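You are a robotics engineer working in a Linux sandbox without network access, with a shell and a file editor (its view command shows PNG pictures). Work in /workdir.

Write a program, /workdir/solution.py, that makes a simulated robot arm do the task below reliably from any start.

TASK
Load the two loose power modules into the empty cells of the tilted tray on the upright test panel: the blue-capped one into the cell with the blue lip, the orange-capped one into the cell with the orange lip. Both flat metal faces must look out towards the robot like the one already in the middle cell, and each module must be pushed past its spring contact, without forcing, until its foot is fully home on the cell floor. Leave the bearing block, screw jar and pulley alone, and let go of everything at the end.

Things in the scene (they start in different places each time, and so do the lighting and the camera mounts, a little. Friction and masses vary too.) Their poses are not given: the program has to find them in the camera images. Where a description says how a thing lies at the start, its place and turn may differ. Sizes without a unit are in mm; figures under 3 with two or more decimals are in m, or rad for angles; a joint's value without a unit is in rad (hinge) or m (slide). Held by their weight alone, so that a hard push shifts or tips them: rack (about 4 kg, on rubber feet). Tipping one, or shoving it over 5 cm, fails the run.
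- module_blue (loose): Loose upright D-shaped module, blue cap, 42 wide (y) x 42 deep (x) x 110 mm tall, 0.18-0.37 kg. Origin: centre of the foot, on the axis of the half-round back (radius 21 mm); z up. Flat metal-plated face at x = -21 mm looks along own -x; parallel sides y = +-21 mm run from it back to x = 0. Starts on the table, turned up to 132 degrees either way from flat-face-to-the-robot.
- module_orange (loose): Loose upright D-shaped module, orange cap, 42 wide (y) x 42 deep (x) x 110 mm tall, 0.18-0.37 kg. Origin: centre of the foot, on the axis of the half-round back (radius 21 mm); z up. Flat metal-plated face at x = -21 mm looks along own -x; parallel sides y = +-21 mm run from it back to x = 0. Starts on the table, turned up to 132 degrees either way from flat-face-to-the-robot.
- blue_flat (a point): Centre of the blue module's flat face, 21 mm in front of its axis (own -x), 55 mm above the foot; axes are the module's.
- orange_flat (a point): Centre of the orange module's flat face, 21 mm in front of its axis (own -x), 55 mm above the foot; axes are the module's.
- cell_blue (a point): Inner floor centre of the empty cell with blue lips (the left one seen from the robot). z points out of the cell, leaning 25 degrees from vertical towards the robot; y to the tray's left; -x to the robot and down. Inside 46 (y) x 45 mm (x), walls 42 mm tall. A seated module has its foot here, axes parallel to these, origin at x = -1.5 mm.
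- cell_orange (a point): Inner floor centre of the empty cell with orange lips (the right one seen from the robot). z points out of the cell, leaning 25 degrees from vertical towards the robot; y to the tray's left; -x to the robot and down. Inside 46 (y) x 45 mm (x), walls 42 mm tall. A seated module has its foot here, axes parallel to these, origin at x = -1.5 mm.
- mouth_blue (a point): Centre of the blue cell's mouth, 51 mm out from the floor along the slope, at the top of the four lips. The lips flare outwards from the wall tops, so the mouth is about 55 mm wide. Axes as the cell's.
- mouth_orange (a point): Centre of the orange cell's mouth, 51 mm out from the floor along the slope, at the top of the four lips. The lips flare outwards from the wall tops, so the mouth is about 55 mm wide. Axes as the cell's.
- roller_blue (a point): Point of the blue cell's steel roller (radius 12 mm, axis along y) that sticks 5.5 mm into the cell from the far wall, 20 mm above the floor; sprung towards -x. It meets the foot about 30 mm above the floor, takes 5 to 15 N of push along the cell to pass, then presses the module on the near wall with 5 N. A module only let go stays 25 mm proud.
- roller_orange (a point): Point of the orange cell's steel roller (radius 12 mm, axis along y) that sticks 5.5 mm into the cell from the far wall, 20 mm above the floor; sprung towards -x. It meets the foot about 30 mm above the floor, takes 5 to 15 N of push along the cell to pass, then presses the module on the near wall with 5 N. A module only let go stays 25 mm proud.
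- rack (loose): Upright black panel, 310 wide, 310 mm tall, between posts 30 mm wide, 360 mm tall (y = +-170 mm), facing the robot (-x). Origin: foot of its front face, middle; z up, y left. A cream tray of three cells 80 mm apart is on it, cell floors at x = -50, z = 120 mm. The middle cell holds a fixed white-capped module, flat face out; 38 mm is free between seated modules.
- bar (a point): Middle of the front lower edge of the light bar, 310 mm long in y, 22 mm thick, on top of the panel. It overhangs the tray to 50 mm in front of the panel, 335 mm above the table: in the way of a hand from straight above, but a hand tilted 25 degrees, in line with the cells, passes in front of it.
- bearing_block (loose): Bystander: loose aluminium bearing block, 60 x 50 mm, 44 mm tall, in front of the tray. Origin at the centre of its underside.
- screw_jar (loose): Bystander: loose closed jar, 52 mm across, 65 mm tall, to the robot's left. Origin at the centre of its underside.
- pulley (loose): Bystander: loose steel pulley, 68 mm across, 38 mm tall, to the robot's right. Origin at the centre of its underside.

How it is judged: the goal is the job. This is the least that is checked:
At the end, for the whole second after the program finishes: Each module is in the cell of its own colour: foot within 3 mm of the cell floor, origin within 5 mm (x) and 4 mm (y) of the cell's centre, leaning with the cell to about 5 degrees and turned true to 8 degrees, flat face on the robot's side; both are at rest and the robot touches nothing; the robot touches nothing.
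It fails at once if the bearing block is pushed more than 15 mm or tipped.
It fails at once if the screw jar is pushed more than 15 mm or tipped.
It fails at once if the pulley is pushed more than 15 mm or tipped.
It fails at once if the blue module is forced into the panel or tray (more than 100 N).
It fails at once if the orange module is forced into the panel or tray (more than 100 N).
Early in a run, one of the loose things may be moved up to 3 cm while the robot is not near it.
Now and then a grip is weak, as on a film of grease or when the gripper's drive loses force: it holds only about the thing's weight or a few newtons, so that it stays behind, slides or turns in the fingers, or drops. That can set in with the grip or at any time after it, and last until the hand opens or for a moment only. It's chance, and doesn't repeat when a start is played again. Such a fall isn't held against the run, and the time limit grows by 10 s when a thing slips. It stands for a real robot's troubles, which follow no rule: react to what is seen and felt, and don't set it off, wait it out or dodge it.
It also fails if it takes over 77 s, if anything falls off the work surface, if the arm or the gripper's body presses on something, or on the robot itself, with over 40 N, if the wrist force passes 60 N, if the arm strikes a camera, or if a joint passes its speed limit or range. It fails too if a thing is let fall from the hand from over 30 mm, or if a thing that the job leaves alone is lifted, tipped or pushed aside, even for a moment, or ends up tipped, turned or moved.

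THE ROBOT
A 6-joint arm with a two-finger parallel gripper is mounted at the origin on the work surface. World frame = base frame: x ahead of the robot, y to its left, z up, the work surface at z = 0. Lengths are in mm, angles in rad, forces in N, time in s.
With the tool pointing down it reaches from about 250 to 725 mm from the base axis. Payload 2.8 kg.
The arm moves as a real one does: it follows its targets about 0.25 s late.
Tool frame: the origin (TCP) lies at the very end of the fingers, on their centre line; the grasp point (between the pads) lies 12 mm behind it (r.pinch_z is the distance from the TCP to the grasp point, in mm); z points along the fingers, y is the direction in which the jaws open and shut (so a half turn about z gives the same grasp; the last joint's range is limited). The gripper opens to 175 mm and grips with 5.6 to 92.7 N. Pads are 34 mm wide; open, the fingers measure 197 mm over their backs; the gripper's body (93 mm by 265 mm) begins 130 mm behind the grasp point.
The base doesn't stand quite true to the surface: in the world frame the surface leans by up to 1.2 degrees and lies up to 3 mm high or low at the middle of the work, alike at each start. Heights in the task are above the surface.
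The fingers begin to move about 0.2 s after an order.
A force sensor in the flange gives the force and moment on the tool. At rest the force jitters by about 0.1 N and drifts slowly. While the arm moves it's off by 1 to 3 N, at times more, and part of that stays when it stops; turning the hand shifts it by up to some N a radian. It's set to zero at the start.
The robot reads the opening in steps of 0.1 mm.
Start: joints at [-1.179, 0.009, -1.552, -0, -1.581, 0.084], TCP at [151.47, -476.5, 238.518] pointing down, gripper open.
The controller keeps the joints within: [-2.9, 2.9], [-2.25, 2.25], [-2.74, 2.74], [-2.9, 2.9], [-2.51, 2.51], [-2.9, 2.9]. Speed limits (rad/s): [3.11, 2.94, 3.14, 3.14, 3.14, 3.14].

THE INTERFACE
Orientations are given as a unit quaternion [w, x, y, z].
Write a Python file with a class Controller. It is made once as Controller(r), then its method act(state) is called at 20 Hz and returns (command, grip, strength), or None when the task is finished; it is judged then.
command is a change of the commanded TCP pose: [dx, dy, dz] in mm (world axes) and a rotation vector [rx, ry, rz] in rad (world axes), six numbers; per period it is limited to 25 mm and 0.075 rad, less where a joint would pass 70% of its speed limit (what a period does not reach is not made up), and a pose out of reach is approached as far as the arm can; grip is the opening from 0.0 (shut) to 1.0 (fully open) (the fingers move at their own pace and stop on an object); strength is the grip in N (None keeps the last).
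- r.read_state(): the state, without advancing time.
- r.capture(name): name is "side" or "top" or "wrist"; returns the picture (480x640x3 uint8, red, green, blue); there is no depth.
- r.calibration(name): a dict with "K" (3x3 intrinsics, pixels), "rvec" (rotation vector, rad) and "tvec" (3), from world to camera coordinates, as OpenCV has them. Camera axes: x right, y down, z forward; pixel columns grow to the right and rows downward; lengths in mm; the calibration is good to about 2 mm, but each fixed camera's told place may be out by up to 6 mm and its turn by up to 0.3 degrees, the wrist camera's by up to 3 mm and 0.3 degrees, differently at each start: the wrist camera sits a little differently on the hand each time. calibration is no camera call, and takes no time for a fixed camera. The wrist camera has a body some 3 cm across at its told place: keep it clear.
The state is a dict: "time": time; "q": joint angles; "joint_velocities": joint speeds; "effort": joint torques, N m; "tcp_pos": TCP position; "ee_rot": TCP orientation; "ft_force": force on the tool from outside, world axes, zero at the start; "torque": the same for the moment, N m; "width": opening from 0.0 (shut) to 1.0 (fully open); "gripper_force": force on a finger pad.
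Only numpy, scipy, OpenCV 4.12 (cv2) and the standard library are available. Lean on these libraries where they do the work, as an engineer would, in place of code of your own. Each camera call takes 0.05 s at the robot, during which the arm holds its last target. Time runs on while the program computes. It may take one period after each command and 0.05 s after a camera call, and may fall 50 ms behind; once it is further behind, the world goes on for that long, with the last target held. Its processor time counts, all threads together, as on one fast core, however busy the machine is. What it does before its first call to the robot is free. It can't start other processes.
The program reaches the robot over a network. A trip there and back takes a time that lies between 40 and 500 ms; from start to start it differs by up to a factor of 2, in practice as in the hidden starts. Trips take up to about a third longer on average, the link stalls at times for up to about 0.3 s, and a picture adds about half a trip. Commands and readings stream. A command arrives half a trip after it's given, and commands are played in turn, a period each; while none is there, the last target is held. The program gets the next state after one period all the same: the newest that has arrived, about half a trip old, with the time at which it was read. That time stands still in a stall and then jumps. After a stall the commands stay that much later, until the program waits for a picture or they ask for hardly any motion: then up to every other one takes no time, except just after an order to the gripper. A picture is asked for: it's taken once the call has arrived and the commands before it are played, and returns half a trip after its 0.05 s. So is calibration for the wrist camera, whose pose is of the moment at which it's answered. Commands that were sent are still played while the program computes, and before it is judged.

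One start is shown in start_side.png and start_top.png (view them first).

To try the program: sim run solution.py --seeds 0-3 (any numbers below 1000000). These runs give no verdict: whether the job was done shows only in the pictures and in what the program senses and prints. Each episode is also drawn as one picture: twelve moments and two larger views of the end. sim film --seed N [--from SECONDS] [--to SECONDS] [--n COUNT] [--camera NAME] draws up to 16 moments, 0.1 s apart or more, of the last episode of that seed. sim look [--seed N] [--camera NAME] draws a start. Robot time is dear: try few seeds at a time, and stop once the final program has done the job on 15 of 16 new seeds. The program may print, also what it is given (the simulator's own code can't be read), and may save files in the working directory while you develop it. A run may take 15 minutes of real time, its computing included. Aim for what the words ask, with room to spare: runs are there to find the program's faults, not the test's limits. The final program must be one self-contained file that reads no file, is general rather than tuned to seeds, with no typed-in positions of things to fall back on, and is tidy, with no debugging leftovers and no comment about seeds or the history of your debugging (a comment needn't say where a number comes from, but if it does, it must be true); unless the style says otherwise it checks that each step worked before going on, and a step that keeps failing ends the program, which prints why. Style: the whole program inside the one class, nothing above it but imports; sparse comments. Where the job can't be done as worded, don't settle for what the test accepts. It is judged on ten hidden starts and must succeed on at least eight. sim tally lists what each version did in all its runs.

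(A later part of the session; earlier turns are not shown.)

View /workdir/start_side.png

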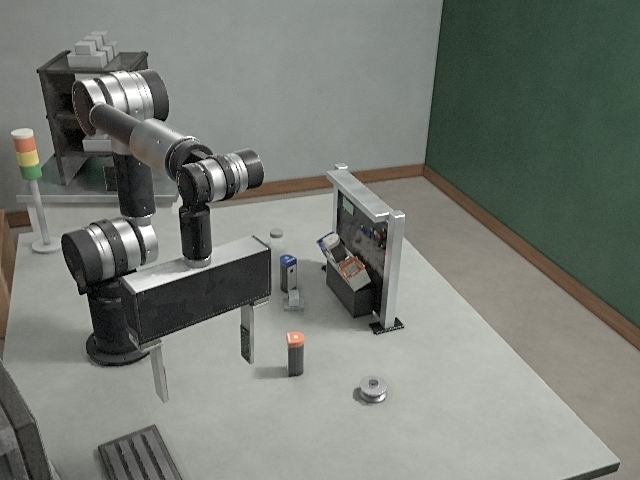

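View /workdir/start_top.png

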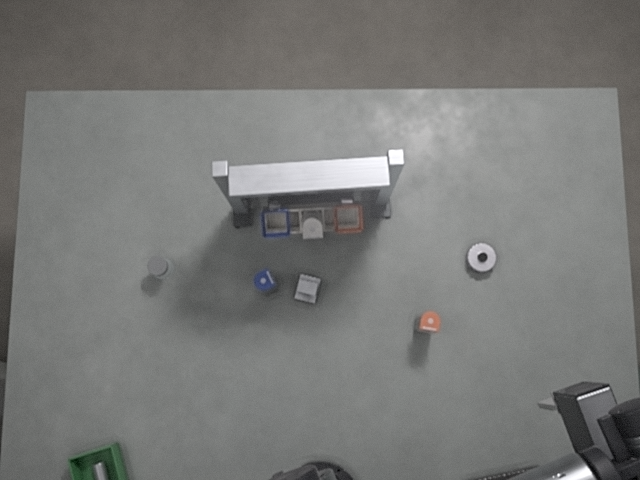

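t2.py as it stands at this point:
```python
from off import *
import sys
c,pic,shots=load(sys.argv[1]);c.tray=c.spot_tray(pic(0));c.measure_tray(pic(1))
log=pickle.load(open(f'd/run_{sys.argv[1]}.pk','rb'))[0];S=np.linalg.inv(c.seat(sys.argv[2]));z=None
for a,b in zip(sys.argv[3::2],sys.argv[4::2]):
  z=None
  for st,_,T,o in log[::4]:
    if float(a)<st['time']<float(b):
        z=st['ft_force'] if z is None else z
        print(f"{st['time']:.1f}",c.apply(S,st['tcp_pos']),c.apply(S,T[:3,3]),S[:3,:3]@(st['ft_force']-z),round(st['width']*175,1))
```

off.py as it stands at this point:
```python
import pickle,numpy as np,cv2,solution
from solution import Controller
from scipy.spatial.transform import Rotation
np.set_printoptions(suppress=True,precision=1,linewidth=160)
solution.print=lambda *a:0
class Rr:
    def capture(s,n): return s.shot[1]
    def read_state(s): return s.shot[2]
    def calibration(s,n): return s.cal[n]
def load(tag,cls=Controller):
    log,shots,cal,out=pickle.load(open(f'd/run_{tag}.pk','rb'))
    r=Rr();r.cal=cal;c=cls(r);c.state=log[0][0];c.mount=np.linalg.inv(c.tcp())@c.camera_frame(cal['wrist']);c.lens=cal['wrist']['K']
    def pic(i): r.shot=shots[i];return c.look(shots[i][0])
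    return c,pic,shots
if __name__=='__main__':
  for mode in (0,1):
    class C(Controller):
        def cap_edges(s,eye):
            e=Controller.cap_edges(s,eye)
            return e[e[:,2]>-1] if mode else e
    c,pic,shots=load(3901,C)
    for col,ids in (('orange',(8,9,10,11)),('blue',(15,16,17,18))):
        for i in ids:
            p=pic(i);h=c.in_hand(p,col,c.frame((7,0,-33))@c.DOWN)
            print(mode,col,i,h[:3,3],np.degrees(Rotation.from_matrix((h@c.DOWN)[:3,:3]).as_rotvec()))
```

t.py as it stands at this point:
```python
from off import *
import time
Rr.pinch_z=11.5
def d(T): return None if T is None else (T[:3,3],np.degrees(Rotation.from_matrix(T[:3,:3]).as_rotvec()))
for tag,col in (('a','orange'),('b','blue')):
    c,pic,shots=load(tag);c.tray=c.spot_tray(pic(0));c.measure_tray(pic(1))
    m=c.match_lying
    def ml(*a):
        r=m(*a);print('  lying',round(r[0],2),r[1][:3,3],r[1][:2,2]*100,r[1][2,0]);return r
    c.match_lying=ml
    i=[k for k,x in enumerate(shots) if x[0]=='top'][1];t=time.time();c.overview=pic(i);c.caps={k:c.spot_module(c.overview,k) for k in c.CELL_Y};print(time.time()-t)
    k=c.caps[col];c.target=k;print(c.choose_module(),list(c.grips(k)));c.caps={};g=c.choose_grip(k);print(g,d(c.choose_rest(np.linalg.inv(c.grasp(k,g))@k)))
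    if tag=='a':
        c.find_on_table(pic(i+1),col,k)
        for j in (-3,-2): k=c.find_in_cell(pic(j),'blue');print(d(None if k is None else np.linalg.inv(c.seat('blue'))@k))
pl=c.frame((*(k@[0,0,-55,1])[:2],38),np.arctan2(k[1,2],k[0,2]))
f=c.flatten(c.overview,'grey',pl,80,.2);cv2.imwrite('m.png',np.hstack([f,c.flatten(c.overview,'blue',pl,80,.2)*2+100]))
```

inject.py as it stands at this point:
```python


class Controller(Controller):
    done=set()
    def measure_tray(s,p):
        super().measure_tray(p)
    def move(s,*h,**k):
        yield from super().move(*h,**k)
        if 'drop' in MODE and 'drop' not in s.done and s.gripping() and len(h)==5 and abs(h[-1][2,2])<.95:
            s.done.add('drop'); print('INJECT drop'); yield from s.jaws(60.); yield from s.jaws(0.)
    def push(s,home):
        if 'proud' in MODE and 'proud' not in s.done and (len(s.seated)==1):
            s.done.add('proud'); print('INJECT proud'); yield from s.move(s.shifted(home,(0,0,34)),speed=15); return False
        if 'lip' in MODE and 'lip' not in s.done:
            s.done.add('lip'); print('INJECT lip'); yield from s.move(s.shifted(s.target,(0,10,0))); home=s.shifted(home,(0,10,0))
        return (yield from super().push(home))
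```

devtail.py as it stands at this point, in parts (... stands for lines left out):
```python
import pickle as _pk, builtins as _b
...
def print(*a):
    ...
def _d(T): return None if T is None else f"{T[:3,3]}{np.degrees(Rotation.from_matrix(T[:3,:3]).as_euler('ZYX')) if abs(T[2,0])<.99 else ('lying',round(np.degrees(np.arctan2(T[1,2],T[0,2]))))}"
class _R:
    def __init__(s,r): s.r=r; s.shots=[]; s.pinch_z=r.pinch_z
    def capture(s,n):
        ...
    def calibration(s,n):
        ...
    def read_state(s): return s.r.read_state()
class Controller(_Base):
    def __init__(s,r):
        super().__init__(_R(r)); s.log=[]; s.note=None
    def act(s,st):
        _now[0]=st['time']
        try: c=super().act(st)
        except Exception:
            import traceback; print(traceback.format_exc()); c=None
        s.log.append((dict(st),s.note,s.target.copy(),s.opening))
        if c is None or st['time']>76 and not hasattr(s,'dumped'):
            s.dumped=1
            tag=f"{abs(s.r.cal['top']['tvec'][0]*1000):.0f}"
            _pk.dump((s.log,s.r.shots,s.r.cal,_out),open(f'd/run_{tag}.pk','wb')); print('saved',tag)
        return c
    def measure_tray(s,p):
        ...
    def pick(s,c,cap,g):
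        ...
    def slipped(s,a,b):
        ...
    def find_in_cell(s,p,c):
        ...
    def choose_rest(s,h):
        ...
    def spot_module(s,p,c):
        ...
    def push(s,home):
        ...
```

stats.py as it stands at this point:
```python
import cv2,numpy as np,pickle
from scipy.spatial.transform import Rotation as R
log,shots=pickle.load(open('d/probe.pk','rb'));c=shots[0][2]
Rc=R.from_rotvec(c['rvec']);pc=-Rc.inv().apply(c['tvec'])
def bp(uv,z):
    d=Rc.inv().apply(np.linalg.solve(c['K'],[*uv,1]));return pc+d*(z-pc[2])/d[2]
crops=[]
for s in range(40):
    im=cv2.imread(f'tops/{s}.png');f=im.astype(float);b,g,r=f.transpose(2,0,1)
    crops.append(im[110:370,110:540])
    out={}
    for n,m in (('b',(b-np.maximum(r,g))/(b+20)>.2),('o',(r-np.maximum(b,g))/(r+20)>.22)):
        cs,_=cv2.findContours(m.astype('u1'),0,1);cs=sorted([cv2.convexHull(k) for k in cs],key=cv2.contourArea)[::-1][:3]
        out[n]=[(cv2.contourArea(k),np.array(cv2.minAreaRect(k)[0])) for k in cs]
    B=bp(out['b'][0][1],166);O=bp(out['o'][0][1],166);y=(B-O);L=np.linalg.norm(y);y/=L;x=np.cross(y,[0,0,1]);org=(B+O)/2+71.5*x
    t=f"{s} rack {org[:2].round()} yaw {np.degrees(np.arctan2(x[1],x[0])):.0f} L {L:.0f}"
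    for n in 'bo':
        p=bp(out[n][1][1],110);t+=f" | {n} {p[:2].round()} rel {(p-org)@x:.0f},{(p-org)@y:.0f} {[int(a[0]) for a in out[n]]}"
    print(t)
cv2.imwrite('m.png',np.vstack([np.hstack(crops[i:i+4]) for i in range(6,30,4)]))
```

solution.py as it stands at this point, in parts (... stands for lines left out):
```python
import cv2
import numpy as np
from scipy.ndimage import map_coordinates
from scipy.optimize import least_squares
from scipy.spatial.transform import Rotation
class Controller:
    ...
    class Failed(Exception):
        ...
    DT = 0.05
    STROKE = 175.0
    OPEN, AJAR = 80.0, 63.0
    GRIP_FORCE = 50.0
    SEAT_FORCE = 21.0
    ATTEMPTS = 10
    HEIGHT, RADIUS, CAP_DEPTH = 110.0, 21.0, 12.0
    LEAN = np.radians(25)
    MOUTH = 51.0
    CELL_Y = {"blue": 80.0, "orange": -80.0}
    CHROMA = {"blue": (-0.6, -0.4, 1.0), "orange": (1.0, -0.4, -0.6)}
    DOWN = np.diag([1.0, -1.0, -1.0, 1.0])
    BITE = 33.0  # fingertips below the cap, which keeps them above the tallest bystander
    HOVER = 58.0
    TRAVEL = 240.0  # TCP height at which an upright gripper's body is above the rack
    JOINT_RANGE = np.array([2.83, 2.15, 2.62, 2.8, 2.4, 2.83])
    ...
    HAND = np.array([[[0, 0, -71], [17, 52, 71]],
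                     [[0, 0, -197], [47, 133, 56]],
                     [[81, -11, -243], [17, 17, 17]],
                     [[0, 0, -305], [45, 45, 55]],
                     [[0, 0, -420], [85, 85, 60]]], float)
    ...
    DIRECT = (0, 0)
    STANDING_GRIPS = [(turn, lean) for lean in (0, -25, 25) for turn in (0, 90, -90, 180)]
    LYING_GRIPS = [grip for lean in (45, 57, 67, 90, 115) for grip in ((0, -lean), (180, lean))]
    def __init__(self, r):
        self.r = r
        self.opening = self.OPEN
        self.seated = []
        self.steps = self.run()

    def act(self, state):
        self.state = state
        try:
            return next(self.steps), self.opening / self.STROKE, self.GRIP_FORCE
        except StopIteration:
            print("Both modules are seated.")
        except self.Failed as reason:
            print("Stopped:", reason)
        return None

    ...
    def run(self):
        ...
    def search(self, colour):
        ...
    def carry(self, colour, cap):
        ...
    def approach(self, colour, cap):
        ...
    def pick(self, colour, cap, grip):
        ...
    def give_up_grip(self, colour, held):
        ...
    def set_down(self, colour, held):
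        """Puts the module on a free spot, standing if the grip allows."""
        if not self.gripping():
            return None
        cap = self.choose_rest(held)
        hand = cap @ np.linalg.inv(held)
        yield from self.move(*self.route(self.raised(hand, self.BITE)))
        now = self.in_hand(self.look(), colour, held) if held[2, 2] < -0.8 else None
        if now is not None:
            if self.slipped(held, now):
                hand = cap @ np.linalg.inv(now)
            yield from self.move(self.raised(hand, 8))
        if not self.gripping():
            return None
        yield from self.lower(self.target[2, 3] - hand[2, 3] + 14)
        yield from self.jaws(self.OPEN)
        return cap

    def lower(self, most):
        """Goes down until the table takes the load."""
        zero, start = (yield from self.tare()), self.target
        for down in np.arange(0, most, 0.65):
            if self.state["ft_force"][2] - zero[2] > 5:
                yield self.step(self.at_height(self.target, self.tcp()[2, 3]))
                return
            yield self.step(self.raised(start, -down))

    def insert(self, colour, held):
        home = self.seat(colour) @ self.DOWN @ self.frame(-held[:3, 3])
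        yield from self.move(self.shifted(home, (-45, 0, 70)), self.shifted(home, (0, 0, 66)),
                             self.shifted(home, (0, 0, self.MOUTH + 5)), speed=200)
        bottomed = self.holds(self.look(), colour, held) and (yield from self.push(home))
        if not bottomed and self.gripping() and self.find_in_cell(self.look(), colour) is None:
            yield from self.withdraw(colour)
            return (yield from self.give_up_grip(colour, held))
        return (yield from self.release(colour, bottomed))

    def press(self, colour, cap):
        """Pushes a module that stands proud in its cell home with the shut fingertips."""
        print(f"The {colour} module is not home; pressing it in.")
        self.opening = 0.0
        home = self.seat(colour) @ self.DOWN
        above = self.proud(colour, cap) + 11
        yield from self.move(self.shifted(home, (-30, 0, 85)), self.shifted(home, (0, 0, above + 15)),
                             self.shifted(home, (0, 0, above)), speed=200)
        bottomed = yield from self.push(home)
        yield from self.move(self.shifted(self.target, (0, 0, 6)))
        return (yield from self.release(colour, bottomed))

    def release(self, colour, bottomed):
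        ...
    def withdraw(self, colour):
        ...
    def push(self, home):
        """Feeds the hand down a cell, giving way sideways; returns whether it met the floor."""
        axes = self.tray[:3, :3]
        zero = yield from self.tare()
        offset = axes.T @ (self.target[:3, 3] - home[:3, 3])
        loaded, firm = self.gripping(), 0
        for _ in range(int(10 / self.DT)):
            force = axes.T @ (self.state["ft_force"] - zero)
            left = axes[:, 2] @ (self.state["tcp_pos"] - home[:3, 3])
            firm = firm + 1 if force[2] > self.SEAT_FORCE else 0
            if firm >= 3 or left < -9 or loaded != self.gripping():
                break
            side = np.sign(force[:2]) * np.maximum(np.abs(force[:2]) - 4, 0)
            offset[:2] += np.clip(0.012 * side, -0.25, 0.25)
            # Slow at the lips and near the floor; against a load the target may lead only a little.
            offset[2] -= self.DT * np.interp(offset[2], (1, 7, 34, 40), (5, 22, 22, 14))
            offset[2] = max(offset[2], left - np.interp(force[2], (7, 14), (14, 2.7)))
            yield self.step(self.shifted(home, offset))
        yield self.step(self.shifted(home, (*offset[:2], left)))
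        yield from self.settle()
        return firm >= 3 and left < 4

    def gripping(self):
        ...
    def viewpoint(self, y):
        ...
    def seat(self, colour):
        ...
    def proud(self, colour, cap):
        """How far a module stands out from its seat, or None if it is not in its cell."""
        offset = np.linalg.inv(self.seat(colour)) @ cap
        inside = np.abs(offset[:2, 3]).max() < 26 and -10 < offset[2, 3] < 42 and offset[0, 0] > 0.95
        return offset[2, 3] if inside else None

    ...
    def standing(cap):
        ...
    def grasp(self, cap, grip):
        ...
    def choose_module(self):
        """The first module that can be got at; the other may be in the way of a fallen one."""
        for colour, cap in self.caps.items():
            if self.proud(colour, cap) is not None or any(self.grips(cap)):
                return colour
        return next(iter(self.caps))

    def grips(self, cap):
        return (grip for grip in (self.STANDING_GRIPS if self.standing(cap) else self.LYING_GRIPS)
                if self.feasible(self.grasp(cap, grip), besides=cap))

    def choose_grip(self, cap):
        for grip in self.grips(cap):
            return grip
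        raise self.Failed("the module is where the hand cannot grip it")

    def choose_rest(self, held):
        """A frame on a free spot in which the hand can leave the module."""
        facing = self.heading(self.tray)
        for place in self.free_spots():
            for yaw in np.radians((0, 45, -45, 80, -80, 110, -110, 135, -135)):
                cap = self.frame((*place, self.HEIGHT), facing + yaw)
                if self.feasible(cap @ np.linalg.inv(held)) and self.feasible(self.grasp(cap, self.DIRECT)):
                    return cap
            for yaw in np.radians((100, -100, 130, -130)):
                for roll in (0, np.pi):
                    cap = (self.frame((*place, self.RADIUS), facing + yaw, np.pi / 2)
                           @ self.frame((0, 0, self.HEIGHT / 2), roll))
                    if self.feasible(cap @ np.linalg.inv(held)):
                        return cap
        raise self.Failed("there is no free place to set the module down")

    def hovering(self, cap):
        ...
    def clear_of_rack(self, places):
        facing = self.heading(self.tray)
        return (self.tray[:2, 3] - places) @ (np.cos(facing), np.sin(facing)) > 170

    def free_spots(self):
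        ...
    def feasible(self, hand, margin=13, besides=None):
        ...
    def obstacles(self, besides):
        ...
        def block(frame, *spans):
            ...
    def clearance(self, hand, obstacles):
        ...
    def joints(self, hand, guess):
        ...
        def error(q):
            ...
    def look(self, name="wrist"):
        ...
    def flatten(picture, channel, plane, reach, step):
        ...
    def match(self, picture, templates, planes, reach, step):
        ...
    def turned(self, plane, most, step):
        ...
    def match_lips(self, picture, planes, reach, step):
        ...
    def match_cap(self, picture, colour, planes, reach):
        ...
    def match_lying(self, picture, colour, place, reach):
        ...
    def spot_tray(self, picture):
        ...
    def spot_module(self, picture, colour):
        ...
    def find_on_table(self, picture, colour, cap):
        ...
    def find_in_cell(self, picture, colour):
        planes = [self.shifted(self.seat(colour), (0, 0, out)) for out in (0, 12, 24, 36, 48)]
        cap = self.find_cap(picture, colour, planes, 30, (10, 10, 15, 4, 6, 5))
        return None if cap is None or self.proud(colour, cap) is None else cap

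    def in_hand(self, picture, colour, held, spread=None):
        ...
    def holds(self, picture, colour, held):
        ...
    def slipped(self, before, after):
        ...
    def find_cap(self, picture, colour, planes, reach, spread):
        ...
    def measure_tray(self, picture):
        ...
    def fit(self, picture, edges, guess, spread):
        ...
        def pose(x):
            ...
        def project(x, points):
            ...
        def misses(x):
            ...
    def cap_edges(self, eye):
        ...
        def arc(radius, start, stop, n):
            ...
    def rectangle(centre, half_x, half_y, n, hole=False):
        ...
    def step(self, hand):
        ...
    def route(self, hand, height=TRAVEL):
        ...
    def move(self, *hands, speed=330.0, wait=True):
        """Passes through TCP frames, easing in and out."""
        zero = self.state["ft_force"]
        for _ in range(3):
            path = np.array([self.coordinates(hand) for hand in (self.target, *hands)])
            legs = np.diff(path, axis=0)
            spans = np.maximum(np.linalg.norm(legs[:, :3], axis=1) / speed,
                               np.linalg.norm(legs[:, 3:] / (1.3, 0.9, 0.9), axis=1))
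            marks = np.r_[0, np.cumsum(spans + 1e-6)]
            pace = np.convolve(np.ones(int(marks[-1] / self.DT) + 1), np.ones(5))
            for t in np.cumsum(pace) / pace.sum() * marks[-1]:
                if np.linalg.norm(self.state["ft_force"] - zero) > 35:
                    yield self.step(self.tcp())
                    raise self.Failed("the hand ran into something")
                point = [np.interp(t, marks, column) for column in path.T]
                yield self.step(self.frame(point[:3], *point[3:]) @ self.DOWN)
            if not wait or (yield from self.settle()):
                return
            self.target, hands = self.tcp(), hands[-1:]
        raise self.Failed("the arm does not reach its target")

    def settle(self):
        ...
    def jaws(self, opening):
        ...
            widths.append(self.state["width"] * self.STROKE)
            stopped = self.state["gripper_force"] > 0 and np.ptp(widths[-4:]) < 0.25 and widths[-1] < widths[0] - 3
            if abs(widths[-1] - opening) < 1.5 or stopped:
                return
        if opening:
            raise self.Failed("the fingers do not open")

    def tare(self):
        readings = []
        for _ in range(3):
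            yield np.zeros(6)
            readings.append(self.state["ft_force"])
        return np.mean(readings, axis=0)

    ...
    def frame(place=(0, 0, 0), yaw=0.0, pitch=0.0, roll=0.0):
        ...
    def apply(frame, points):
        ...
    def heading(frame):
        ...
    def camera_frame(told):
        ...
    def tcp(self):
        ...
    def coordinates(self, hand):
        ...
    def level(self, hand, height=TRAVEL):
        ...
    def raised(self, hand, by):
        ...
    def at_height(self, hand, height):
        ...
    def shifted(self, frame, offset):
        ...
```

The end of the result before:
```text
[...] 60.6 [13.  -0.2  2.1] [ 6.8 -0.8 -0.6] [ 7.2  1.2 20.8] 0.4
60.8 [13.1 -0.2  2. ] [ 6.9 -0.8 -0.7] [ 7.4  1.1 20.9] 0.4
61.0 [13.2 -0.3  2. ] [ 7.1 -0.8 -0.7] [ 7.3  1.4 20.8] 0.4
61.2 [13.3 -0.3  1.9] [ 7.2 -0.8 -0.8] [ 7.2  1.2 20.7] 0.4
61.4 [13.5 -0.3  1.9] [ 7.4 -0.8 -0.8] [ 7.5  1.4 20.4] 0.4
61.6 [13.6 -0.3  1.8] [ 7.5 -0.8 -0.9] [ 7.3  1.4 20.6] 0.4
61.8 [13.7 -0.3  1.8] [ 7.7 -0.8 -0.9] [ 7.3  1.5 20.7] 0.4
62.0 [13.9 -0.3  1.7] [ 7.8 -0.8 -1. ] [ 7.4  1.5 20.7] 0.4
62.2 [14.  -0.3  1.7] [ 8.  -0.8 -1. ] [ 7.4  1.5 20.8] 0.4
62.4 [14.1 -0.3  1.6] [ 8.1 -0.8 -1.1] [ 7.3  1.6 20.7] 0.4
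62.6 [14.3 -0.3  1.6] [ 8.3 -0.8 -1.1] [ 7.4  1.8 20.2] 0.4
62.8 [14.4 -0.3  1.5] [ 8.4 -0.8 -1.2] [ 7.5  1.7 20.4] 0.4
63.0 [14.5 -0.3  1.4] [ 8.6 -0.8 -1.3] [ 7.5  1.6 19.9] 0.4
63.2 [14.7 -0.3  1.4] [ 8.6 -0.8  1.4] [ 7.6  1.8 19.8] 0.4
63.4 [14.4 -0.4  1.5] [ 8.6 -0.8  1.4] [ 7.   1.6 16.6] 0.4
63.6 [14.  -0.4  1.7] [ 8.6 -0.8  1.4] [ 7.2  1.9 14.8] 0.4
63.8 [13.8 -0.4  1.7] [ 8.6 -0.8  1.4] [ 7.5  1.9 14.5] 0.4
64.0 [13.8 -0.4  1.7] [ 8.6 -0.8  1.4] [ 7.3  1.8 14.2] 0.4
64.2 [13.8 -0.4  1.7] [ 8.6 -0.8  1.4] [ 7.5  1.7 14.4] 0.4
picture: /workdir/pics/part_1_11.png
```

```bash
cd /workdir; python3 - <<'E'
s=open('solution.py').read()
a=s.index("        home = self.seat(colour) @ self.DOWN\n");b=s.index("        yield from self.move(self.shifted(self.target, (0, 0, 6)))")
s=s[:a]+'''        home = self.seat(colour) @ self.DOWN
        x, y, proud = self.apply(np.linalg.inv(self.seat(colour)), cap[:3, 3])
        # Left proud, a module leans on the near wall: the fingertips draw it upright as they push.
        touch = self.shifted(home, (0.5 * x, y, proud + 11))
        yield from self.move(self.shifted(home, (-30, 0, 85)), self.shifted(touch, (0, 0, 15)), touch, speed=200)
        bottomed = yield from self.push(home, draw=max(-x, 0))
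'''+s[b:]
a=s.index("    def push(");b=s.index("        yield self.step(self.shifted(home, (*offset[:2], left)))")
s=s[:a]+'''    def push(self, home, draw=0.0):
        """Feeds the hand down a cell, giving way sideways; returns whether it met the floor."""
        axes = self.tray[:3, :3]
        zero = yield from self.tare()
        offset = axes.T @ (self.target[:3, 3] - home[:3, 3])
        loaded, firm, lead = self.gripping(), 0, 2.7
        for _ in range(int(9 / self.DT)):
            force = axes.T @ (self.state["ft_force"] - zero)
            left = axes[:, 2] @ (self.state["tcp_pos"] - home[:3, 3])
            firm = firm + 1 if force[2] > self.SEAT_FORCE else 0
            if firm >= 3 and draw <= 0 or force[2] > 35 or left < -9 or loaded != self.gripping():
                break
            if draw > 0 and force[2] > 4:
                offset[0], draw = offset[0] + 1, draw - 1
            side = np.sign(force[:2]) * np.maximum(np.abs(force[:2]) - 4, 0)
            offset[:2] += np.clip(0.025 * side, -0.3, 0.3)
            # Slow at the lips and near the floor; against a load the target's lead may only creep up.
            lead = 2.7 if force[2] < 7 else lead + 0.15 * (14 < force[2] < self.SEAT_FORCE)
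            offset[2] -= self.DT * np.interp(offset[2], (1, 7, 34, 40), (5, 22, 22, 14))
            offset[2] = max(offset[2], left - np.interp(force[2], (7, 14), (14, lead)))
            yield self.step(self.shifted(home, offset))
'''+s[b:]
s=s.replace('''        yield self.step(self.shifted(home, (*offset[:2], left)))
        yield from self.settle()
''','''        yield from self.move(self.tcp() if firm else self.target, wait=False)
        yield from self.pause(0.25)
''')
s=s.replace('''    def tare(self):''','''    def pause(self, seconds):
        for _ in range(round(seconds / self.DT)):
            yield np.zeros(6)

    def tare(self):''')
a=s.index("        facing = self.heading(self.tray)\n        for place in self.free_spots");b=s.index('        raise self.Failed("there is no free place')
s=s[:a]+'''        def turning(cap):
            turn = self.coordinates(cap @ np.linalg.inv(held))[3] - self.coordinates(self.target)[3]
            return abs(turn) + 2 * abs(self.heading(cap) - facing) * self.standing(cap)

        facing = self.heading(self.tray)
        for place in self.free_spots():
            upright = [self.frame((*place, self.HEIGHT), facing + yaw)
                       for yaw in np.radians((0, 45, -45, 80, -80, 110, -110, 135, -135))]
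            lying = [self.frame((*place, self.RADIUS), facing + yaw, np.pi / 2)
                     @ self.frame((0, 0, self.HEIGHT / 2), roll)
                     for yaw in np.radians((100, -100, 125, -125)) for roll in (0, np.pi)]
            for cap in sorted(upright, key=turning) + sorted(lying, key=turning):
                if self.feasible(cap @ np.linalg.inv(held)) and (
                        not self.standing(cap) or self.feasible(self.grasp(cap, self.DIRECT))):
                    return cap
'''+s[b:]
s=s.replace('''        yield from self.move(*self.route(self.raised(hand, self.BITE)))
        now = self.in_hand(self.look(), colour, held) if held[2, 2] < -0.8 else None
''','''        in_view = held[2, 2] < -0.8
        yield from self.move(*self.route(self.raised(hand, self.BITE if in_view else 20)))
        now = self.in_hand(self.look(), colour, held) if in_view else None
''')
open('solution.py','w').write(s)
s=open('devtail.py').read().replace("def push(s,home):","def push(s,home,**k):").replace("super().push(home)","super().push(home,**k)");open('devtail.py','w').write(s)
s=open('inject.py').read().replace("def push(s,home):","def push(s,home,**k):").replace("super().push(home)","super().push(home,**k)")
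s+='''    def act(s,st):
        c=super().act(st)
        if c and 'slide' in MODE and not s.seated:
            p=s.apply(np.linalg.inv(s.tray),st['tcp_pos']) if hasattr(s,'tray') else [99,0,0]
            if 'slide' not in s.done and s.gripping() and abs(p[0])<20 and p[2]<122: s.done.add('slide'); s.weak=True; print('INJECT slide')
            if s.opening>0: s.weak=False
            if getattr(s,'weak',0): c=(c[0],44/175,c[2])
        return c
'''
open('inject.py','w').write(s)
E
(cat solution.py devtail.py; echo "MODE=['proud','slide']"; cat inject.py) > dev.py; sim run dev.py --seeds 11,12
```

```text
seed 11: ran (54.62 s, 0.63 s of it while the program computed)
  peaks (forces smoothed over 0.04 s; joint_speed as a share of its limit): {'wrist_N': 46.06, 'joint_speed': 0.34}
  printed:
      2.9 tray [637.  -25.8 118.7][-11. -25.   0.] [ 2.1  0.  -2.5]
      7.3 pick blue [ 439.7 -192.6  109.8][-106.1    0.     0. ] (0, 0)
     10.1   held [  6.2   0.6 -31.3][0.1 0.6 0. ] shift [-0.   0.  -0.1] across 0.05
     13.3   held [  6.8   0.4 -33.2][-0.2  1.4  0.1] shift [ 0.6 -0.2 -1.9] across 0.13
     13.3 tray [636.  -25.6 119.2][-11. -25.   0.] [-0.7  0.   0.9]
     14.7   held [  6.9   0.4 -33.4][-0.1  1.3  0.1] shift [ 0.7 -0.2 -2.1] across 0.11
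     16.2 INJECT slide
     21.2 push False end [  0.1  -0.1 -11. ] maxF [2.1 1.2 3.1] before floor [2.1 1.2 3.1] dur 6.3500000000000005
     21.2   cell [-22.4   0.4  19.5][  0.3 -12.7  -0.2]
     21.8   cell [-22.4   0.4  19.6][  0.3 -12.8  -0.3]
     23.3 The blue module is not home; pressing it in.
     28.7 push True end [10.9  0.5 -1.6] maxF [10.2  0.9 43.2] before floor [ 4.1  0.9 21.2] dur 4.05
     30.0   cell [-0.1  0.4 -0.8][-0.3 -0.4  0. ]
     34.5 pick orange [518.1 206.7 105.2][-4.3  0.1 -0. ] (0, 0)
     37.2   held [  6.8   0.4 -32.8][ 0.2 -0.1 -0.1] shift [-0.   0.   0.1] across 0.02
     40.0   held [  7.2   0.3 -33.7][-0.2  0.8 -0.1] shift [ 0.3 -0.1 -0.8] across 0.07
     40.0 tray [636.7 -26.4 119.7][-11. -25.   0.] [ 1.  -0.7  0. ]
     41.4   held [  7.3   0.3 -33.8][-0.1  0.3 -0.2] shift [ 0.4 -0.1 -0.9] across 0.11
     41.4 INJECT proud
     43.4   cell [ 0.4  0.1 35.5][ 0.1 -0.2 -0.5]
     43.9   cell [-21.2  -0.3  20.6][  0.3 -11.7  -0.7]
     45.3 The orange module is not home; pressing it in.
     50.7 push True end [11.2 -0.6 -0.7] maxF [10.5  1.  45.6] before floor [ 2.7  1.  18.1] dur 3.95
     51.9   cell [-0.7  0.1 -1.5][-0.2 -0.1 -0.4]
     53.3 Both modules are seated.
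     53.3 saved 19443
seed 12: ran (60.41 s, 0.77 s of it while the program computed)
  peaks (forces smoothed over 0.04 s; joint_speed as a share of its limit): {'wrist_N': 47.68, 'joint_speed': 0.53}
  printed:
      3.0 tray [634.2  50.4 122.7][ -7.4 -25.   -0. ] [15.8  7.9 -4.3]
      6.7 pick orange [ 402.5 -199.   111.5][ 6.   0.1 -0. ] (0, 0)
     10.6 The grip on the orange module did not hold.
     12.0 pick orange [ 401.9 -197.4  111.5][ 5.7  0.2 -0. ] (0, 0)
     14.9   held [  7.4  -1.2 -33. ][ 0.6 -0.  -0.4] shift [ 0.  -0.  -0.1] across 0.02
     17.5   held [  7.6  -1.2 -33.7][ 0.5  0.6 -0.4] shift [ 0.3  0.  -0.8] across 0.06
     17.5 tray [634.8  49.6 122.1][ -7.5 -25.    0. ] [ 0.4 -0.7 -0.9]
     18.9   held [  7.6  -1.2 -33.7][ 0.5  0.8 -0.3] shift [ 0.3  0.  -0.8] across 0.05
     20.3 INJECT slide
     25.2 push False end [  0.1  -0.1 -10.4] maxF [2.  1.1 3.5] before floor [1.9 1.1 3.5] dur 6.2
     25.2   cell [-21.8   0.9  19.6][  0.  -11.7  -0.9]
     25.8   cell [-21.6   1.   20.1][  0.1 -11.3  -0.1]
     27.3 The orange module is not home; pressing it in.
     32.8 push True end [ 9.8  0.6 -2.3] maxF [10.7  0.9 46.1] before floor [ 3.   0.8 17.2] dur 4.15
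     34.1   cell [-1.3  0.8 -1.4][-0.3 -0.7 -0.3]
     39.8 pick blue [492.3 277.2 107.3][-103.1    0.1    0. ] (0, 0)
     42.6   held [  6.5  -1.3 -32.6][ 0.6  0.4 -0.3] shift [-0. -0. -0.] across 0.02
     45.8   held [  6.4  -1.  -32.6][ 1.1  0.9 -0.3] shift [-0.1  0.2  0. ] across 0.21
     45.8 tray [633.9  50.8 121.7][ -7.5 -25.   -0. ] [-1.1  1.1  0.1]
     47.2   held [  6.4  -1.  -32.7][ 0.8  1.3 -0.2] shift [-0.1  0.2 -0. ] across 0.22
     47.2 INJECT proud
     49.2   cell [-0.2 -0.  35.1][-0.8 -1.2 -0.4]
     49.8   cell [-14.9   0.   16.3][-0.5 -8.1 -0.9]
     51.2 The blue module is not home; pressing it in.
     56.4 push True end [ 6.9  0.6 -3.5] maxF [10.1  1.1 42. ] before floor [5.  1.1 6. ] dur 3.8000000000000003
     57.7   cell [-1.2 -1.  -2.2][-0.3 -0.2 -0. ]
     59.1 Both modules are seated.
     59.1 saved 8155
seed 11 drawn, picture: /workdir/pics/film_20_11.png
seed 12 drawn, picture: /workdir/pics/film_20_12.png
2 run
```

```bash
cd /workdir; sed -i 's/log\[::4\]/log[::2]/' t2.py; python3 t2.py 8155 orange 28.7 33.5 
```

```text
28.7 [-10.6   0.3  31.5] [-10.6   0.4  30.3] [0. 0. 0.] 0.4
28.8 [-10.5   0.3  31.2] [-10.6   0.4  29.2] [-0.3  0.1  0.2] 0.4
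28.9 [-10.4   0.3  31. ] [-10.6   0.4  27. ] [-0.2  0.2  0.2] 0.4
29.0 [-10.2   0.4  30.7] [-10.6   0.4  24.8] [-0.1  0.3  0.5] 0.4
29.1 [-9.7  0.4 30.1] [-10.6   0.4  22.6] [-0.3  0.8  0.4] 0.4
29.2 [-8.9  0.5 28.9] [-10.6   0.4  20.4] [-1.  -0.2  0.4] 0.4
29.3 [-8.6  0.6 27.4] [-10.6   0.4  18.2] [0.4 0.5 0.4] 0.4
29.4 [-9.3  0.5 24.8] [-10.6   0.4  16. ] [-0.6  0.5  0.3] 0.4
29.5 [-9.4  0.4 22.7] [-8.6  0.4 17.4] [-1.6 -0.2 12.6] 0.4
29.6 [-8.2  0.6 21.4] [-6.6  0.4 16.6] [ 0.3 -0.3 12.9] 0.4
29.7 [-7.3  0.7 19.8] [-4.6  0.4 16.9] [ 1.9  0.1 15.4] 0.4
29.8 [-6.7  0.5 18.6] [-2.6  0.4 15.4] [ 2.8  0.  16.4] 0.4
29.9 [-5.5  0.3 18.1] [-0.6  0.4 13.9] [ 2.8 -0.2 12.3] 0.4
30.0 [-4.4  0.1 17.3] [ 1.4  0.4 11.7] [2.7 0.3 9.4] 0.4
30.1 [-3.7  0.1 16.7] [3.4 0.4 9.5] [2.4 0.1 8.2] 0.4
30.2 [-1.5  0.1 14.3] [5.4 0.4 7.3] [2.1 0.3 4.3] 0.4
30.3 [-0.2  0.1 12.4] [5.4 0.4 5.1] [ 1.9 -0.2  2.2] 0.4
30.4 [ 0.6  0.1 10.5] [5.4 0.4 3.4] [-0.8 -0.3  0.5] 0.4
30.5 [2.1 0.1 8.4] [5.4 0.4 2.1] [-0.7  0.1  0.2] 0.4
30.6 [3.6 0.2 6.6] [5.4 0.4 1.1] [-0.7 -0.3  0.2] 0.4
30.7 [4.5 0.2 5. ] [5.4 0.4 0.4] [-0.6  0.6  0.6] 0.4
30.8 [5.  0.2 3.8] [ 5.4  0.4 -0.1] [-0.9  0.8 -0.2] 0.4
30.9 [5.5 0.3 2.7] [ 5.4  0.4 -0.6] [-0.6  0.1  0.1] 0.4
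31.0 [5.9 0.3 1.9] [ 5.4  0.4 -1.1] [-0.5  0.5  0.1] 0.4
31.1 [6.2 0.4 1.3] [ 5.4  0.3 -1.6] [-0.6  0.3  0.4] 0.4
31.2 [6.4 0.4 0.9] [ 5.4  0.3 -2.1] [-0.1  0.2 -0.1] 0.4
31.3 [6.7 0.5 0.4] [ 5.4  0.3 -2.6] [-0.4  0.1 -0. ] 0.4
31.4 [6.8 0.5 0.1] [ 5.4  0.3 -3.1] [-0.1  0.   0.6] 0.4
31.4 [6.8 0.5 0.1] [ 5.4  0.3 -3.6] [-0.1  0.   0.6] 0.4
31.6 [ 6.   0.4 -1.6] [ 5.4  0.3 -4.1] [-0.5 -0.1  0. ] 0.4
31.7 [ 5.8  0.3 -2.1] [ 5.4  0.3 -4.6] [-0.4 -0.3 -0. ] 0.4
31.8 [ 5.7  0.3 -2.7] [ 5.4  0.3 -5.1] [-0.1 -0.3  0.1] 0.4
31.9 [ 5.6  0.3 -3.1] [ 5.4  0.3 -5.6] [-0.1 -0.6  0.4] 0.4
32.0 [ 5.7  0.3 -3.4] [ 7.4  0.3 -6.1] [-1.1 -0.1  9.1] 0.4
32.1 [ 5.8  0.3 -3.4] [ 9.4  0.3 -6.6] [-1.8 -0.1 13.7] 0.4
32.2 [ 5.9  0.3 -3.5] [11.4  0.3 -6.4] [-2.6 -0.4 22.8] 0.4
32.3 [ 6.2  0.2 -3.6] [10.4  0.3 -5.9] [-5.5  0.2 34.2] 0.4
32.4 [ 7.6  0.1 -3.6] [ 8.3  0.2 -4.7] [-9.7  0.3 43.3] 0.4
32.5 [ 9.6  0.1 -3.3] [ 6.2  0.2 -3.6] [-10.8   0.7  46.3] 0.4
32.6 [10.3  0.1 -3.2] [ 6.2  0.2 -3.6] [-10.1   1.   45.3] 0.4
32.6 [10.3  0.1 -3.2] [ 6.2  0.2 -3.6] [-10.1   1.   45.3] 0.4
32.8 [ 9.3 -0.1 -3.2] [ 6.2  0.2 -2.4] [-7.7  0.8 31.3] 0.4
32.9 [ 8.2 -0.3 -3.3] [6.2 0.2 0. ] [-7.6  1.9 27.1] 0.4
33.0 [ 7.7 -0.4 -3.3] [6.2 0.2 2.4] [-6.1  1.6 19.1] 0.4
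33.1 [ 7.3 -0.5 -3.1] [6.2 0.2 2.4] [-3.1  1.   4.7] 0.4
33.2 [ 7.1 -0.7 -2.5] [6.2 0.2 2.4] [ 0.   0.1 -0.3] 0.4
33.3 [ 6.2 -1.2 -0.7] [6.2 0.2 2.4] [-0.4  0.2 -0.4] 0.4
33.4 [ 5.9 -1.3  0.5] [6.2 0.2 2.4] [-0.5  0.1  0.4] 0.4
```

```bash
cd /workdir; python3 - <<'E'
s=open('solution.py').read()
s=s.replace("if draw > 0 and force[2] > 4:\n                offset[0], draw = offset[0] + 1, draw - 1","if draw > 0 and force[2] > 4:\n                offset[0], draw = offset[0] + 1, draw - 1")
s=s.replace("            if firm >= 3 and draw <= 0 or force[2] > 35 or","            draw = draw if left > 10 else 0\n            if firm >= 3 and draw <= 0 or force[2] > 30 or")
s=s.replace("return firm >= 3 and left < 4","return firm > 0 and left < 4").replace(".max() < 26 and",".max() < 32 and").replace("planes, 30, (10, 10, 15, 4","planes, 35, (10, 10, 15, 4")
s=s.replace("np.interp(offset[2], (1, 7, 34, 40), (5, 22, 22, 14))","np.interp(offset[2], (1, 7, 34, 40), (4.5, 22, 22, 14))")
open('solution.py','w').write(s)
E
cat solution.py devtail.py > dev.py; sim run dev.py --seeds 100-105 | grep -v "  held\|tray \["
```

```text
seed 100: ran (58.4 s, 0.72 s of it while the program computed)
  peaks (forces smoothed over 0.04 s; joint_speed as a share of its limit): {'wrist_N': 32.98, 'joint_speed': 0.6}
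  printed:
     11.2 pick blue [ 492.9 -238.4  109.7][100.8   0.1   0.1] (90, 0)
     14.1 rest [ 361.4 -218.5  110. ][99.4  0.   0. ]
     23.7 pick blue [ 358.1 -220.1  112.3][99.3  0.1 -0. ] (0, 0)
     37.1 push True end [ 0.3 -0.  -3.7] maxF [ 8.9  0.8 34.4] before floor [1.9 0.8 3.5] dur 5.6000000000000005
     37.5   cell [-1.6  0.4 -3.9][-0.1 -0.4  0.3]
     42.4 pick orange [409.8 229.  108.7][-51.8   0.   -0. ] (0, 0)
     55.1 push True end [ 0.2 -0.2 -2.7] maxF [10.2  1.7 29.1] before floor [5.3 1.7 3.5] dur 5.5
     55.6   cell [-1.5 -0.  -2.9][ 0.1  0.7 -0.4]
     57.0 Both modules are seated.
     57.0 saved 10415
seed 101: ran (40.03 s, 0.6 s of it while the program computed)
  peaks (forces smoothed over 0.04 s; joint_speed as a share of its limit): {'wrist_N': 33.16, 'joint_speed': 0.54}
  printed:
      6.8 pick orange [ 430.3 -154.3  111.8][41.7  0.2 -0. ] (0, 0)
     18.7 push True end [ 0.3 -0.3  0.1] maxF [ 4.   2.2 36.3] before floor [4.  0.7 4.1] dur 4.75
     19.1   cell [-0.7 -0.1 -0.6][-0.2 -1.1  0.4]
     24.2 pick blue [418.1 161.4 105.8][-28.6   0.1  -0. ] (0, 0)
     36.7 push True end [ 0.1 -0.1 -3. ] maxF [10.5  1.  28.9] before floor [5.  1.  3.7] dur 5.5
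     37.1   cell [-0.7  0.  -1.4][ 0.1 -1.9 -0.3]
     38.7 Both modules are seated.
     38.7 saved 12537
seed 102: ran (51.85 s, 0.78 s of it while the program computed)
  peaks (forces smoothed over 0.04 s; joint_speed as a share of its limit): {'wrist_N': 30.34, 'joint_speed': 0.54}
  printed:
      7.8 pick orange [ 434.8 -246.7  109.6][-46.    0.    0.1] (0, 0)
     19.7 push True end [ 0.7  1.5 -0.3] maxF [ 9.4  8.9 30.6] before floor [5.6 8.9 5.8] dur 4.8500000000000005
     20.2   cell [-1.5  1.7  0.6][-0.4 -1.1  0.4]
     26.1 pick blue [510.6 223.8 106.1][17.9 -0.  -0.1] (90, 0)
     28.8 rest [389.2 198.9 110. ][-4.7  0.   0. ]
     36.2 pick blue [391.4 198.8 104.7][-4.4 -0.   0. ] (0, 0)
     48.6 push True end [ 0.9 -0.1 -3.8] maxF [ 9.   0.9 29.1] before floor [4.7 0.9 3.3] dur 5.65
     49.0   cell [-1.2  0.1 -2.7][-0.1 -0.8 -0.3]
     50.5 Both modules are seated.
     50.5 saved 3880
seed 103: ran (53.79 s, 0.76 s of it while the program computed)
  peaks (forces smoothed over 0.04 s; joint_speed as a share of its limit): {'wrist_N': 38.43, 'joint_speed': 0.52}
  printed:
      6.9 pick blue [ 482.  -269.8  108.2][38.1  0.2  0. ] (0, 0)
     20.0 push True end [ 1.1  0.  -5.2] maxF [ 8.8  2.9 33.7] before floor [3.6 0.9 3. ] dur 6.050000000000001
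     20.5   cell [ 0.7  0.6 -1.8][-0.4 -0.4  0.9]
     26.7 pick orange [475.4 229.6 107.1][61.5  0.  -0.1] (90, 0)
     29.4 rest [347.3 273.4 110. ][7.9 0.  0. ]
     37.1 pick orange [345.3 275.5 108.2][7.6 0.  0. ] (0, 0)
     50.5 push True end [ 0.2 -0.1 -3.5] maxF [ 8.7  3.6 39.2] before floor [2.5 0.9 2.8] dur 5.75
     51.0   cell [ 0.2  0.4 -2. ][-0.   0.7 -0.3]
     52.4 Both modules are seated.
     52.4 saved 11500
seed 104: ran (46.22 s, 0.75 s of it while the program computed)
  peaks (forces smoothed over 0.04 s; joint_speed as a share of its limit): {'wrist_N': 30.9, 'joint_speed': 0.35}
  printed:
      6.6 pick blue [ 490.1 -135.   107.7][-19.8   0.1  -0. ] (0, 0)
     19.9 push True end [ 0.  -0.  -5.7] maxF [10.8  2.2 30.9] before floor [5.1 0.7 4.1] dur 6.15
     20.3   cell [-1.5  0.1 -3.9][-0.1 -1.4 -0.6]
     24.9 pick orange [462.6 284.4 106.7][9.  0.1 0. ] (0, 0)
     28.8 The grip on the orange module did not hold.
     30.2 pick orange [455.5 285.2 106.8][ 8.3  0.2 -0. ] (0, 0)
     42.9 push True end [ 0.3 -0.  -3.5] maxF [10.   2.6 28.3] before floor [4.7 2.6 4. ] dur 5.550000000000001
     43.4   cell [-1.7  0.1 -3.3][-0.3 -1.3 -0.2]
     44.9 Both modules are seated.
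     44.9 saved 11446
seed 105: ran (39.77 s, 0.53 s of it while the program computed)
  peaks (forces smoothed over 0.04 s; joint_speed as a share of its limit): {'wrist_N': 33.28, 'joint_speed': 0.54}
  printed:
      7.2 pick orange [ 465.7 -285.1  112.8][56.7  0.1  0. ] (0, 0)
     19.4 push True end [ 0.2  0.1 -1.2] maxF [ 5.5  3.1 35.5] before floor [1.6 1.  3.8] dur 5.050000000000001
     19.9   cell [-0.8  1.2  0.4][ 0.1 -1.4 -0.4]
     24.8 pick blue [480.8 186.9 109. ][11.   0.1 -0. ] (0, 0)
     36.4 push True end [ 0.5 -0.  -1.6] maxF [ 9.8  1.2 31.7] before floor [3.4 1.  3.3] dur 5.2
     36.9   cell [-1.   0.6 -1.1][-0.2 -0.7 -0. ]
     38.4 Both modules are seated.
     38.4 saved 18566
seed 100 drawn, picture: /workdir/pics/film_26_100.png
seed 101 drawn, picture: /workdir/pics/film_26_101.png
seed 102 drawn, picture: /workdir/pics/film_26_102.png
seed 103 drawn, picture: /workdir/pics/film_26_103.png
seed 104 drawn, picture: /workdir/pics/film_26_104.png
seed 105 drawn, picture: /workdir/pics/film_26_105.png
6 run
```

```bash
cd /workdir; python3 - <<'E'
s=open('solution.py').read()
s=s.replace('''        for _ in range(int(9 / self.DT)):
            force''','''        for _ in range(int(9 / self.DT)):
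            yield from self.fresh_reading()
            force''').replace("left < -9","left < -11")
s=s.replace('''        for down in np.arange(0, most, 0.65):
''','''        for down in np.arange(0, most, 0.65):
            yield from self.fresh_reading()
''')
s=s.replace('''    def tare(self):''','''    def fresh_reading(self):
        """Holds still while the link stalls."""
        while self.stalled:
            yield np.zeros(6)

    def tare(self):''')
s=s.replace('''        self.state = state
        try:''','''        self.stalled = state["time"] == self.last_time
        self.state, self.last_time = state, state["time"]
        try:''').replace("        self.seated = []\n","        self.seated = []\n        self.last_time = None\n")
s=s.replace('''                if np.linalg.norm(self.state["ft_force"] - zero) > 35:''','''                force = self.state["ft_force"]
                if np.linalg.norm(force - zero) > 35 and np.linalg.norm(force) > np.linalg.norm(zero):''')
a=s.index("    def grips(");b=s.index("    def choose_grip(")
s=s[:a]+'''    def grips(self, cap):
        """The possible grips: DIRECT first, then by least lean and least turn of the wrist."""
        def effort(grip):
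            hand = self.coordinates(self.grasp(cap, grip))
            return grip != self.DIRECT, abs(grip[1]), abs(hand[3] - self.heading(self.tray))

        grips = sorted(self.STANDING_GRIPS if self.standing(cap) else self.LYING_GRIPS, key=effort)
        return (grip for grip in grips if self.feasible(self.grasp(cap, grip), besides=cap))

'''+s[b:]
open('solution.py','w').write(s)
E
cat > t.py <<'E'
from off import *
Rr.pinch_z=11.5
c,pic,shots=load(3901);T=[]
for s in range(40):
    shots[0]=('top',cv2.imread(f'tops/{s}.png')[...,::-1],shots[0][2]);p=pic(0);c.tray=c.spot_tray(p);c.overview=p;caps=[c.spot_module(p,k) for k in c.CELL_Y];o=[]
    plane=c.frame((*p['eye'][:2],0));flat=cv2.GaussianBlur(c.flatten(p,'grey',plane,500,2.5),(0,0),1);g=np.clip(flat,0,255).astype('u1');e=cv2.Canny(g,20,40);im=cv2.cvtColor(g,8);im[e>0]=(0,0,255)
    for j,k in enumerate(caps):
        assert c.standing(k)
        c.caps={0:caps[1-j]};g=c.choose_grip(k);c.target=c.grasp(k,g)
        cv2.circle(im,np.int32((next(c.free_spots())-plane[:2,3]+500)/2.5),10,(0,255,0),1)
        if g!=(0,0): r=c.choose_rest(np.linalg.inv(c.grasp(k,g))@k);o+=[round(np.degrees(c.heading(k))),g,round(np.degrees(c.heading(r)))]
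    if o:print(s,*o)
    T.append(im.transpose(1,0,2)[::-1,::-1][60:260,20:380])
cv2.imwrite('m.png',np.vstack([np.hstack(T[i:i+5]) for i in range(0,40,5)]))
E
python3 t.py
```

View /workdir/m.png

```text
0 -126 (90, -25) -11
1 -24 (0, -25) -34
2 -96 (90, 0) -11
7 72 (-90, 0) -8
9 114 (-90, 0) 7
14 -114 (90, 0) 7
16 96 (-90, 0) -3
17 24 (-90, 0) -4
22 84 (-90, 0) 4 -120 (90, 0) 4
24 -108 (90, 0) -1
27 -90 (90, 0) -6
30 -108 (90, -25) 4
33 -108 (90, 0) -7
37 -120 (90, 0) 5
38 -114 (90, 0) 2
39 -78 (90, 0) -4 42 (-90, -25) -4
```

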